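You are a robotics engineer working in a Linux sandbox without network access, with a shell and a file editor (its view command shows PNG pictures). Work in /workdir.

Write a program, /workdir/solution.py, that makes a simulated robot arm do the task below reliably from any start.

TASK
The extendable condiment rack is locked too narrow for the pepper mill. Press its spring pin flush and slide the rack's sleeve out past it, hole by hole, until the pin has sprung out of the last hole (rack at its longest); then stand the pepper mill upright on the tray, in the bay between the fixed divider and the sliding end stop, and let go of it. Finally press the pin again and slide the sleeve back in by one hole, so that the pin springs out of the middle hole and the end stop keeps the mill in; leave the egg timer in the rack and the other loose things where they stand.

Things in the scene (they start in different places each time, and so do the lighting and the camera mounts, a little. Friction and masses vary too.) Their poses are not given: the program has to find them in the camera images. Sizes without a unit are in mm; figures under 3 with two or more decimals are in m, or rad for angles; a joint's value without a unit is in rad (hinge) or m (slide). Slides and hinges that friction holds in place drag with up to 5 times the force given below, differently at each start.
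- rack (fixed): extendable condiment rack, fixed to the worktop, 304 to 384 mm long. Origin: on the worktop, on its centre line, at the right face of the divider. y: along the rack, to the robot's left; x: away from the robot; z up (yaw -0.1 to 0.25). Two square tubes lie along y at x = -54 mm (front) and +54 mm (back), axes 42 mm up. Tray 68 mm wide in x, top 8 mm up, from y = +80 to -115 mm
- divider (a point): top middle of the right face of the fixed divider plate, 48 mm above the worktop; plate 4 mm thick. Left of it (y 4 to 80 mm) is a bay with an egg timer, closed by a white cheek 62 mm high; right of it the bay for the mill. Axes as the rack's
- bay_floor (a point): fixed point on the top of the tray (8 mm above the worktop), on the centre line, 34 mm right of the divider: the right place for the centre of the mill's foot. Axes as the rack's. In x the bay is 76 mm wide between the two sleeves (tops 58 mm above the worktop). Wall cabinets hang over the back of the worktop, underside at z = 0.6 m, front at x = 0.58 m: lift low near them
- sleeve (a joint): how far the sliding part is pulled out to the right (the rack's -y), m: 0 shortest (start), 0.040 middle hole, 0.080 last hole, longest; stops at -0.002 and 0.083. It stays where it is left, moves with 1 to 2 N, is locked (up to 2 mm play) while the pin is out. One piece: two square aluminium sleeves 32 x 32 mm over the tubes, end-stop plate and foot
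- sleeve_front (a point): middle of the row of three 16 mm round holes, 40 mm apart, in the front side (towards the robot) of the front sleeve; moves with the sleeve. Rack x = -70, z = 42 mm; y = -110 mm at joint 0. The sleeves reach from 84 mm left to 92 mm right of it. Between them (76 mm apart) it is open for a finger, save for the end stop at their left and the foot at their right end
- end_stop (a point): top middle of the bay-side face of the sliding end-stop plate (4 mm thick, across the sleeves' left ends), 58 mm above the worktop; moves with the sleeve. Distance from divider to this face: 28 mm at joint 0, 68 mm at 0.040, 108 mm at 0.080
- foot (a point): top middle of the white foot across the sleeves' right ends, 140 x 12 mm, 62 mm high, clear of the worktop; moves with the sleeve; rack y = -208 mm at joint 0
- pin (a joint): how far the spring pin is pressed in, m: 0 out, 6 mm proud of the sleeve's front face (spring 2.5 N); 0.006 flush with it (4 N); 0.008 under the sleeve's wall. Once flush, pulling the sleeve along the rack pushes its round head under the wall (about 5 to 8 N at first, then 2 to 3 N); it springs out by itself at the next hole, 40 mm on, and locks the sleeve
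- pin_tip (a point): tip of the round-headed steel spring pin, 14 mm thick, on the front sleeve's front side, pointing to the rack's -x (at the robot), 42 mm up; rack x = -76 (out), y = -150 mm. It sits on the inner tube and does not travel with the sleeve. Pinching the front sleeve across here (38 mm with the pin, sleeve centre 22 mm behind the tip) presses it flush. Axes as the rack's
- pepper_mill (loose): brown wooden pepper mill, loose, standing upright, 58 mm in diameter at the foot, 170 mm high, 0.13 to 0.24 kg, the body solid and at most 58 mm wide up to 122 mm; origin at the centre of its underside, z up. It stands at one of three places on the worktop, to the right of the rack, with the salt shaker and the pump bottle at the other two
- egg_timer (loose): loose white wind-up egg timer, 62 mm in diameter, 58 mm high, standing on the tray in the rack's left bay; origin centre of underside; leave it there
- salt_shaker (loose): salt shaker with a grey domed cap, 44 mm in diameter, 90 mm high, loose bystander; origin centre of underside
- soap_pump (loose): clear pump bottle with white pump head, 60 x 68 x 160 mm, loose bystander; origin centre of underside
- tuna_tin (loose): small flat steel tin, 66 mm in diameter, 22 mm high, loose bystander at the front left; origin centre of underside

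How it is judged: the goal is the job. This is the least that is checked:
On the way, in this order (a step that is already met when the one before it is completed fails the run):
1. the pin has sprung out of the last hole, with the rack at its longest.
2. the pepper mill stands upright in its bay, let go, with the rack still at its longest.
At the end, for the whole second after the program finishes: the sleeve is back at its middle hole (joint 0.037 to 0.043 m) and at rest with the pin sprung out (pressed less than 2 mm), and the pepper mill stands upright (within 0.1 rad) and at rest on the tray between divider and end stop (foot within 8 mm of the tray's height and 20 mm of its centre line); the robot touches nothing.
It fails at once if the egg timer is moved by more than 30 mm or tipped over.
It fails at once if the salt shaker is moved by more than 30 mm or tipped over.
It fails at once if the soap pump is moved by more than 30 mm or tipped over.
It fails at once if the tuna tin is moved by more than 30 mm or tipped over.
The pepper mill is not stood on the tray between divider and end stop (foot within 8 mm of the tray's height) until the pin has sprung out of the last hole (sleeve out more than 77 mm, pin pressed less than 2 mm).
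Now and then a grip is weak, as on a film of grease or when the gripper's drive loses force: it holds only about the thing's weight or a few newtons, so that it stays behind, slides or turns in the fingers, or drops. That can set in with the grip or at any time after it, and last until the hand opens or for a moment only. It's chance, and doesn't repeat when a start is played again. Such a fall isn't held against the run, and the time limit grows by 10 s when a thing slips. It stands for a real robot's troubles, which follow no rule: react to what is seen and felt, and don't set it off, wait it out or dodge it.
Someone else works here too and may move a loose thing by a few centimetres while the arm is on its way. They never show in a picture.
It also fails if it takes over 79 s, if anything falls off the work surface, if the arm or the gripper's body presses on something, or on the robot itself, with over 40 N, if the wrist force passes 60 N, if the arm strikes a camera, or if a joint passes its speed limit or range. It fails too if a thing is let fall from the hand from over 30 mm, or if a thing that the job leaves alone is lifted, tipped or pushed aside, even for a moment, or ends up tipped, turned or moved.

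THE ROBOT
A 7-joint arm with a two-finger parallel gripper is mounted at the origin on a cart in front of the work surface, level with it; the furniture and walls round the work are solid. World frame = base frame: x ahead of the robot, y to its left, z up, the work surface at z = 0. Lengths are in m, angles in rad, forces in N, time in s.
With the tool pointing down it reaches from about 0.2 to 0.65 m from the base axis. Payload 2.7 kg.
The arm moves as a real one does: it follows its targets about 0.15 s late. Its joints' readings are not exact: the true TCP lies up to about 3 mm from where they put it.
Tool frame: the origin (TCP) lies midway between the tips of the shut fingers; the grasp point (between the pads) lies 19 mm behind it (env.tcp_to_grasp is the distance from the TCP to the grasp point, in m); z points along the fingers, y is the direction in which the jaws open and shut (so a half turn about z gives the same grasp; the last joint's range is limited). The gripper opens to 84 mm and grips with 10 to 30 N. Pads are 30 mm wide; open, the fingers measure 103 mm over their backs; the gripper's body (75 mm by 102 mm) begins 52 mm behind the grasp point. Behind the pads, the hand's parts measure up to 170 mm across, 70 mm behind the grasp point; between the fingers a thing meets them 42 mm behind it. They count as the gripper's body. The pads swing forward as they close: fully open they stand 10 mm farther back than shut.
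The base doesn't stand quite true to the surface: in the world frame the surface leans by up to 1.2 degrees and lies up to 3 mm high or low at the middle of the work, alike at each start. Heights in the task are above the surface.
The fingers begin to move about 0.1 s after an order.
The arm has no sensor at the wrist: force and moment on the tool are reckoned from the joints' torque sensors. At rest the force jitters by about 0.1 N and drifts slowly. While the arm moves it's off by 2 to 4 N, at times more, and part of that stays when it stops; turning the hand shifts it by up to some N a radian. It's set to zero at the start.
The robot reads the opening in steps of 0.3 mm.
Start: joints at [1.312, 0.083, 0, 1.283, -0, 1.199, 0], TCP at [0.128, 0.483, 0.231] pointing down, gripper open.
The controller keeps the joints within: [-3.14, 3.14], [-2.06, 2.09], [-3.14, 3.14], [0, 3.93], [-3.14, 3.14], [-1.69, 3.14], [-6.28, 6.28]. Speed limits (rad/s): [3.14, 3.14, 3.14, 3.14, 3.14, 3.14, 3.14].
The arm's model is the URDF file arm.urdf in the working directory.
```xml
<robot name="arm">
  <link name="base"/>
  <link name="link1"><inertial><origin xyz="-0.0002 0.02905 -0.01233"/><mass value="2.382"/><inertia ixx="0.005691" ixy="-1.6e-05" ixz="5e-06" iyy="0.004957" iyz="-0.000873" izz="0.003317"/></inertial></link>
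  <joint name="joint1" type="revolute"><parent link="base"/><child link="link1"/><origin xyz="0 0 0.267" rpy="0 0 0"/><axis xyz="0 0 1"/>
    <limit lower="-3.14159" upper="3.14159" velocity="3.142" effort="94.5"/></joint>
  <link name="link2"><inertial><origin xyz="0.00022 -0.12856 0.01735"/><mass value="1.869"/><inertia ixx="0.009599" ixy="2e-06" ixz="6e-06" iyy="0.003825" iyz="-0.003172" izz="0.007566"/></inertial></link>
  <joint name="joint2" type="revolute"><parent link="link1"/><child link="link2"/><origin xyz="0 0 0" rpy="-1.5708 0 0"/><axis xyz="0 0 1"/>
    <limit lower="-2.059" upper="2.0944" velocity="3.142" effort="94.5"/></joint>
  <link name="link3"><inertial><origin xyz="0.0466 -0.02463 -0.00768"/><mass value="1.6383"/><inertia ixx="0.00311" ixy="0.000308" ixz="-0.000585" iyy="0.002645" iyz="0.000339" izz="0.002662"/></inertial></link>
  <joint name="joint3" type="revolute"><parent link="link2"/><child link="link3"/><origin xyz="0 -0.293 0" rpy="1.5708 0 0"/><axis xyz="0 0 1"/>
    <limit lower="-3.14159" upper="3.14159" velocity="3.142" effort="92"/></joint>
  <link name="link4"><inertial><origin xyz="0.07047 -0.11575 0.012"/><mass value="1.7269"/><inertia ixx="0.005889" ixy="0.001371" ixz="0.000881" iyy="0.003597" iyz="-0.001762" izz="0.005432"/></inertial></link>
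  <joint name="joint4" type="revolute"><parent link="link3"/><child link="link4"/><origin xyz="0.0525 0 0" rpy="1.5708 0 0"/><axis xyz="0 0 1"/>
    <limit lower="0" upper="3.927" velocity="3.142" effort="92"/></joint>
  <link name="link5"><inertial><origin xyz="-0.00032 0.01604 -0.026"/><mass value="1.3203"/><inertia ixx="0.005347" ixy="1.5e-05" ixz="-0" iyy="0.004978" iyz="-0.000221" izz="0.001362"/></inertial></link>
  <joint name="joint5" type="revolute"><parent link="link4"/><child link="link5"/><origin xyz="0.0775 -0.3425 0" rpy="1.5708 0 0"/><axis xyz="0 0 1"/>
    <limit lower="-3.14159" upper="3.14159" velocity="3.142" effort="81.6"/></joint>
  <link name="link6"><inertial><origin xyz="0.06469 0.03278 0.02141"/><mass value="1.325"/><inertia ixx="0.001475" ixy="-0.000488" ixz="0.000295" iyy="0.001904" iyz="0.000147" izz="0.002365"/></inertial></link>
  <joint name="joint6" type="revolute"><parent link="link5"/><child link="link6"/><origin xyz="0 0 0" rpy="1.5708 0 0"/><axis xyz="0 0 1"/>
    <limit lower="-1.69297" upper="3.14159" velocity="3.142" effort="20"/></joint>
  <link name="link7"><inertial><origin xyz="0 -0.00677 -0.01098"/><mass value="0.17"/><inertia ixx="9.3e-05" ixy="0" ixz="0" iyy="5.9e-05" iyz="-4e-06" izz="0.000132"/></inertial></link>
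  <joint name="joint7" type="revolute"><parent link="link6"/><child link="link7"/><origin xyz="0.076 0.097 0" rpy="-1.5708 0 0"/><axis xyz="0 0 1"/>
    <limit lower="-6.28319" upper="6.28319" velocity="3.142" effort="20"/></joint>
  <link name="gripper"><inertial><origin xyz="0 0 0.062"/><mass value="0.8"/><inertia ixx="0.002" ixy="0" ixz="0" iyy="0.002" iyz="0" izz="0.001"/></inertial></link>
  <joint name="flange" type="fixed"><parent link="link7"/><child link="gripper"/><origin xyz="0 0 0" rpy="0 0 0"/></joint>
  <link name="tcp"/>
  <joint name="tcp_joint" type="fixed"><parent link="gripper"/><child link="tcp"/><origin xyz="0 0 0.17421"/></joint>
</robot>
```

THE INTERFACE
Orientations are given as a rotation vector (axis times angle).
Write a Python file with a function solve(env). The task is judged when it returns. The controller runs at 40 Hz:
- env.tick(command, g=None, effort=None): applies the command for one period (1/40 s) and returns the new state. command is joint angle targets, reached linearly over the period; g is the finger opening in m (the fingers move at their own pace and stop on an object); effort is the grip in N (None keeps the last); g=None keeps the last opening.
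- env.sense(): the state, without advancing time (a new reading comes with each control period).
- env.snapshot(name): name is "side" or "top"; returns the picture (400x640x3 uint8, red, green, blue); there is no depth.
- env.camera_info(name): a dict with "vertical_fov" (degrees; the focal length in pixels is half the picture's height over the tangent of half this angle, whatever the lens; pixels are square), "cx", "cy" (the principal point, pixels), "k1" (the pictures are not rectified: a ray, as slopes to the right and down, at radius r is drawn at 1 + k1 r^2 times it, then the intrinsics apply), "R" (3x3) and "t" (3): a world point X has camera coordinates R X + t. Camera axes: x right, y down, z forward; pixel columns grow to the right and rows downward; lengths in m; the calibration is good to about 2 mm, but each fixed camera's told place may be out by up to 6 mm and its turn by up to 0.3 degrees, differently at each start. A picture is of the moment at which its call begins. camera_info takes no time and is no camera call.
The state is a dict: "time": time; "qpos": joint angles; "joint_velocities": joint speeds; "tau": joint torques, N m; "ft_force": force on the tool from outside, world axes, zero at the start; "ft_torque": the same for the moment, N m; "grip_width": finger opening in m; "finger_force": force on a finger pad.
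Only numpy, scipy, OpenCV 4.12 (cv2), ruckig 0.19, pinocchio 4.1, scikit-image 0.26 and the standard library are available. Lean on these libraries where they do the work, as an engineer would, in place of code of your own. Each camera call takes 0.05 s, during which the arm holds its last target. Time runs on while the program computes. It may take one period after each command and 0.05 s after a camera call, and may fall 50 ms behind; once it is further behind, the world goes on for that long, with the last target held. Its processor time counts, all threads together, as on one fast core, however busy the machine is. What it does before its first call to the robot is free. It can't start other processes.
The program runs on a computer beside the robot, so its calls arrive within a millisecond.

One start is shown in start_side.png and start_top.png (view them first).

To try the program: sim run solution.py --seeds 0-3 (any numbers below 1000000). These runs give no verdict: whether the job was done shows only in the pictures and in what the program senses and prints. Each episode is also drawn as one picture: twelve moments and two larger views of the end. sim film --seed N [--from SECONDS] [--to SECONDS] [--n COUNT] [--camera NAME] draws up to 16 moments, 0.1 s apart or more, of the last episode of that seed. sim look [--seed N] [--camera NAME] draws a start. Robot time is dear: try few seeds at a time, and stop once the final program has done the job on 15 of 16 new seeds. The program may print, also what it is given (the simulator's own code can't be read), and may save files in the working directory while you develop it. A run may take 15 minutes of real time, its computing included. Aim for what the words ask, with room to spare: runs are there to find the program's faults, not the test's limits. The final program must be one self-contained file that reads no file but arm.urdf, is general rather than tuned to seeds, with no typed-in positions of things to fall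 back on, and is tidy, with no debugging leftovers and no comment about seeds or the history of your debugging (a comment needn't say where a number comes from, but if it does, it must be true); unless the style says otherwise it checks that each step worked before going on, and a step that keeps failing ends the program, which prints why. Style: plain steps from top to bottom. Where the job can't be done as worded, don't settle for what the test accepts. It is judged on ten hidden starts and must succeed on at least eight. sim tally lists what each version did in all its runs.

View /workdir/start_side.png

View /workdir/start_top.png

```bash
cd /workdir; ls -la; cat arm.urdf | head -50; sim --help; sim run --help; sim look --help; sim film --help; nproc
```

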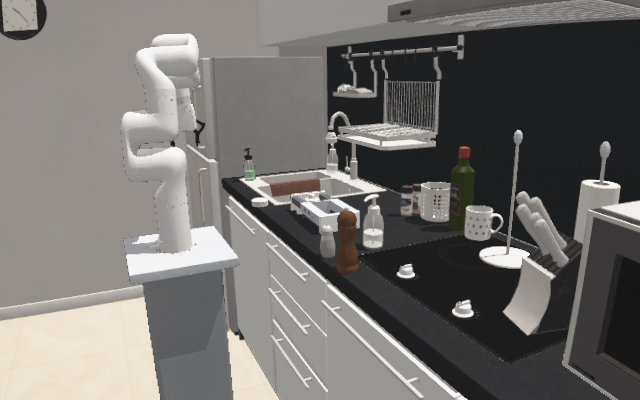

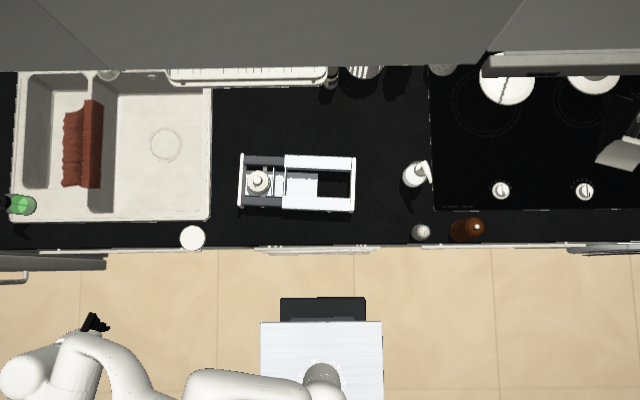

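```text
total 584
drwxr-xr-x  3 agent agent   4096 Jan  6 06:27 .
drwxr-xr-x 23 root  root    4096 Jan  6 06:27 ..
-rw-r--r--  1 agent agent   3502 Jan  1  1970 arm.urdf
drwxr-xr-x  2 agent agent   4096 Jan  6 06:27 pics
-rw-r--r--  1 agent agent 306763 Jan  1  1970 start_side.png
-rw-r--r--  1 agent agent 270783 Jan  1  1970 start_top.png
<robot name="arm">
  <link name="base"/>
  <link name="link1"><inertial><origin xyz="-0.0002 0.02905 -0.01233"/><mass value="2.382"/><inertia ixx="0.005691" ixy="-1.6e-05" ixz="5e-06" iyy="0.004957" iyz="-0.000873" izz="0.003317"/></inertial></link>
  <joint name="joint1" type="revolute"><parent link="base"/><child link="link1"/><origin xyz="0 0 0.267" rpy="0 0 0"/><axis xyz="0 0 1"/>
    <limit lower="-3.14159" upper="3.14159" velocity="3.142" effort="94.5"/></joint>
  <link name="link2"><inertial><origin xyz="0.00022 -0.12856 0.01735"/><mass value="1.869"/><inertia ixx="0.009599" ixy="2e-06" ixz="6e-06" iyy="0.003825" iyz="-0.003172" izz="0.007566"/></inertial></link>
  <joint name="joint2" type="revolute"><parent link="link1"/><child link="link2"/><origin xyz="0 0 0" rpy="-1.5708 0 0"/><axis xyz="0 0 1"/>
    <limit lower="-2.059" upper="2.0944" velocity="3.142" effort="94.5"/></joint>
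  <link name="link3"><inertial><origin xyz="0.0466 -0.02463 -0.00768"/><mass value="1.6383"/><inertia ixx="0.00311" ixy="0.000308" ixz="-0.000585" iyy="0.002645" iyz="0.000339" izz="0.002662"/></inertial></link>
  <joint name="joint3" type="revolute"><parent link="link2"/><child link="link3"/><origin xyz="0 -0.293 0" rpy="1.5708 0 0"/><axis xyz="0 0 1"/>
    <limit lower="-3.14159" upper="3.14159" velocity="3.142" effort="92"/></joint>
  <link name="link4"><inertial><origin xyz="0.07047 -0.11575 0.012"/><mass value="1.7269"/><inertia ixx="0.005889" ixy="0.001371" ixz="0.000881" iyy="0.003597" iyz="-0.001762" izz="0.005432"/></inertial></link>
  <joint name="joint4" type="revolute"><parent link="link3"/><child link="link4"/><origin xyz="0.0525 0 0" rpy="1.5708 0 0"/><axis xyz="0 0 1"/>
    <limit lower="0" upper="3.927" velocity="3.142" effort="92"/></joint>
  <link name="link5"><inertial><origin xyz="-0.00032 0.01604 -0.026"/><mass value="1.3203"/><inertia ixx="0.005347" ixy="1.5e-05" ixz="-0" iyy="0.004978" iyz="-0.000221" izz="0.001362"/></inertial></link>
  <joint name="joint5" type="revolute"><parent link="link4"/><child link="link5"/><origin xyz="0.0775 -0.3425 0" rpy="1.5708 0 0"/><axis xyz="0 0 1"/>
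    <limit lower="-3.14159" upper="3.14159" velocity="3.142" effort="81.6"/></joint>
  <link name="link6"><inertial><origin xyz="0.06469 0.03278 0.02141"/><mass value="1.325"/><inertia ixx="0.001475" ixy="-0.000488" ixz="0.000295" iyy="0.001904" iyz="0.000147" izz="0.002365"/></inertial></link>
  <joint name="joint6" type="revolute"><parent link="link5"/><child link="link6"/><origin xyz="0 0 0" rpy="1.5708 0 0"/><axis xyz="0 0 1"/>
    <limit lower="-1.69297" upper="3.14159" velocity="3.142" effort="20"/></joint>
  <link name="link7"><inertial><origin xyz="0 -0.00677 -0.01098"/><mass value="0.17"/><inertia ixx="9.3e-05" ixy="0" ixz="0" iyy="5.9e-05" iyz="-4e-06" izz="0.000132"/></inertial></link>
  <joint name="joint7" type="revolute"><parent link="link6"/><child link="link7"/><origin xyz="0.076 0.097 0" rpy="-1.5708 0 0"/><axis xyz="0 0 1"/>
    <limit lower="-6.28319" upper="6.28319" velocity="3.142" effort="20"/></joint>
  <link name="gripper"><inertial><origin xyz="0 0 0.062"/><mass value="0.8"/><inertia ixx="0.002" ixy="0" ixz="0" iyy="0.002" iyz="0" izz="0.001"/></inertial></link>
  <joint name="flange" type="fixed"><parent link="link7"/><child link="gripper"/><origin xyz="0 0 0" rpy="0 0 0"/></joint>
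  <link name="tcp"/>
  <joint name="tcp_joint" type="fixed"><parent link="gripper"/><child link="tcp"/><origin xyz="0 0 0.17421"/></joint>
</robot>usage: sim [-h] {run,look,film,tally} ...

positional arguments:
  {run,look,film,tally}

options:
  -h, --help            show this help message and exit
usage: sim run [-h] [--seeds SEEDS] [--film] program

positional arguments:
  program

options:
  -h, --help     show this help message and exit
  --seeds SEEDS
  --film
usage: sim look [-h] [--seed SEED] [--camera CAMERA]

options:
  -h, --help       show this help message and exit
  --seed SEED
  --camera CAMERA
usage: sim film [-h] [--seed SEED] [--from START] [--to STOP] [--n N]
                [--camera CAMERA]

options:
  -h, --help       show this help message and exit
  --seed SEED
  --from START
  --to STOP
  --n N
  --camera CAMERA
4
```

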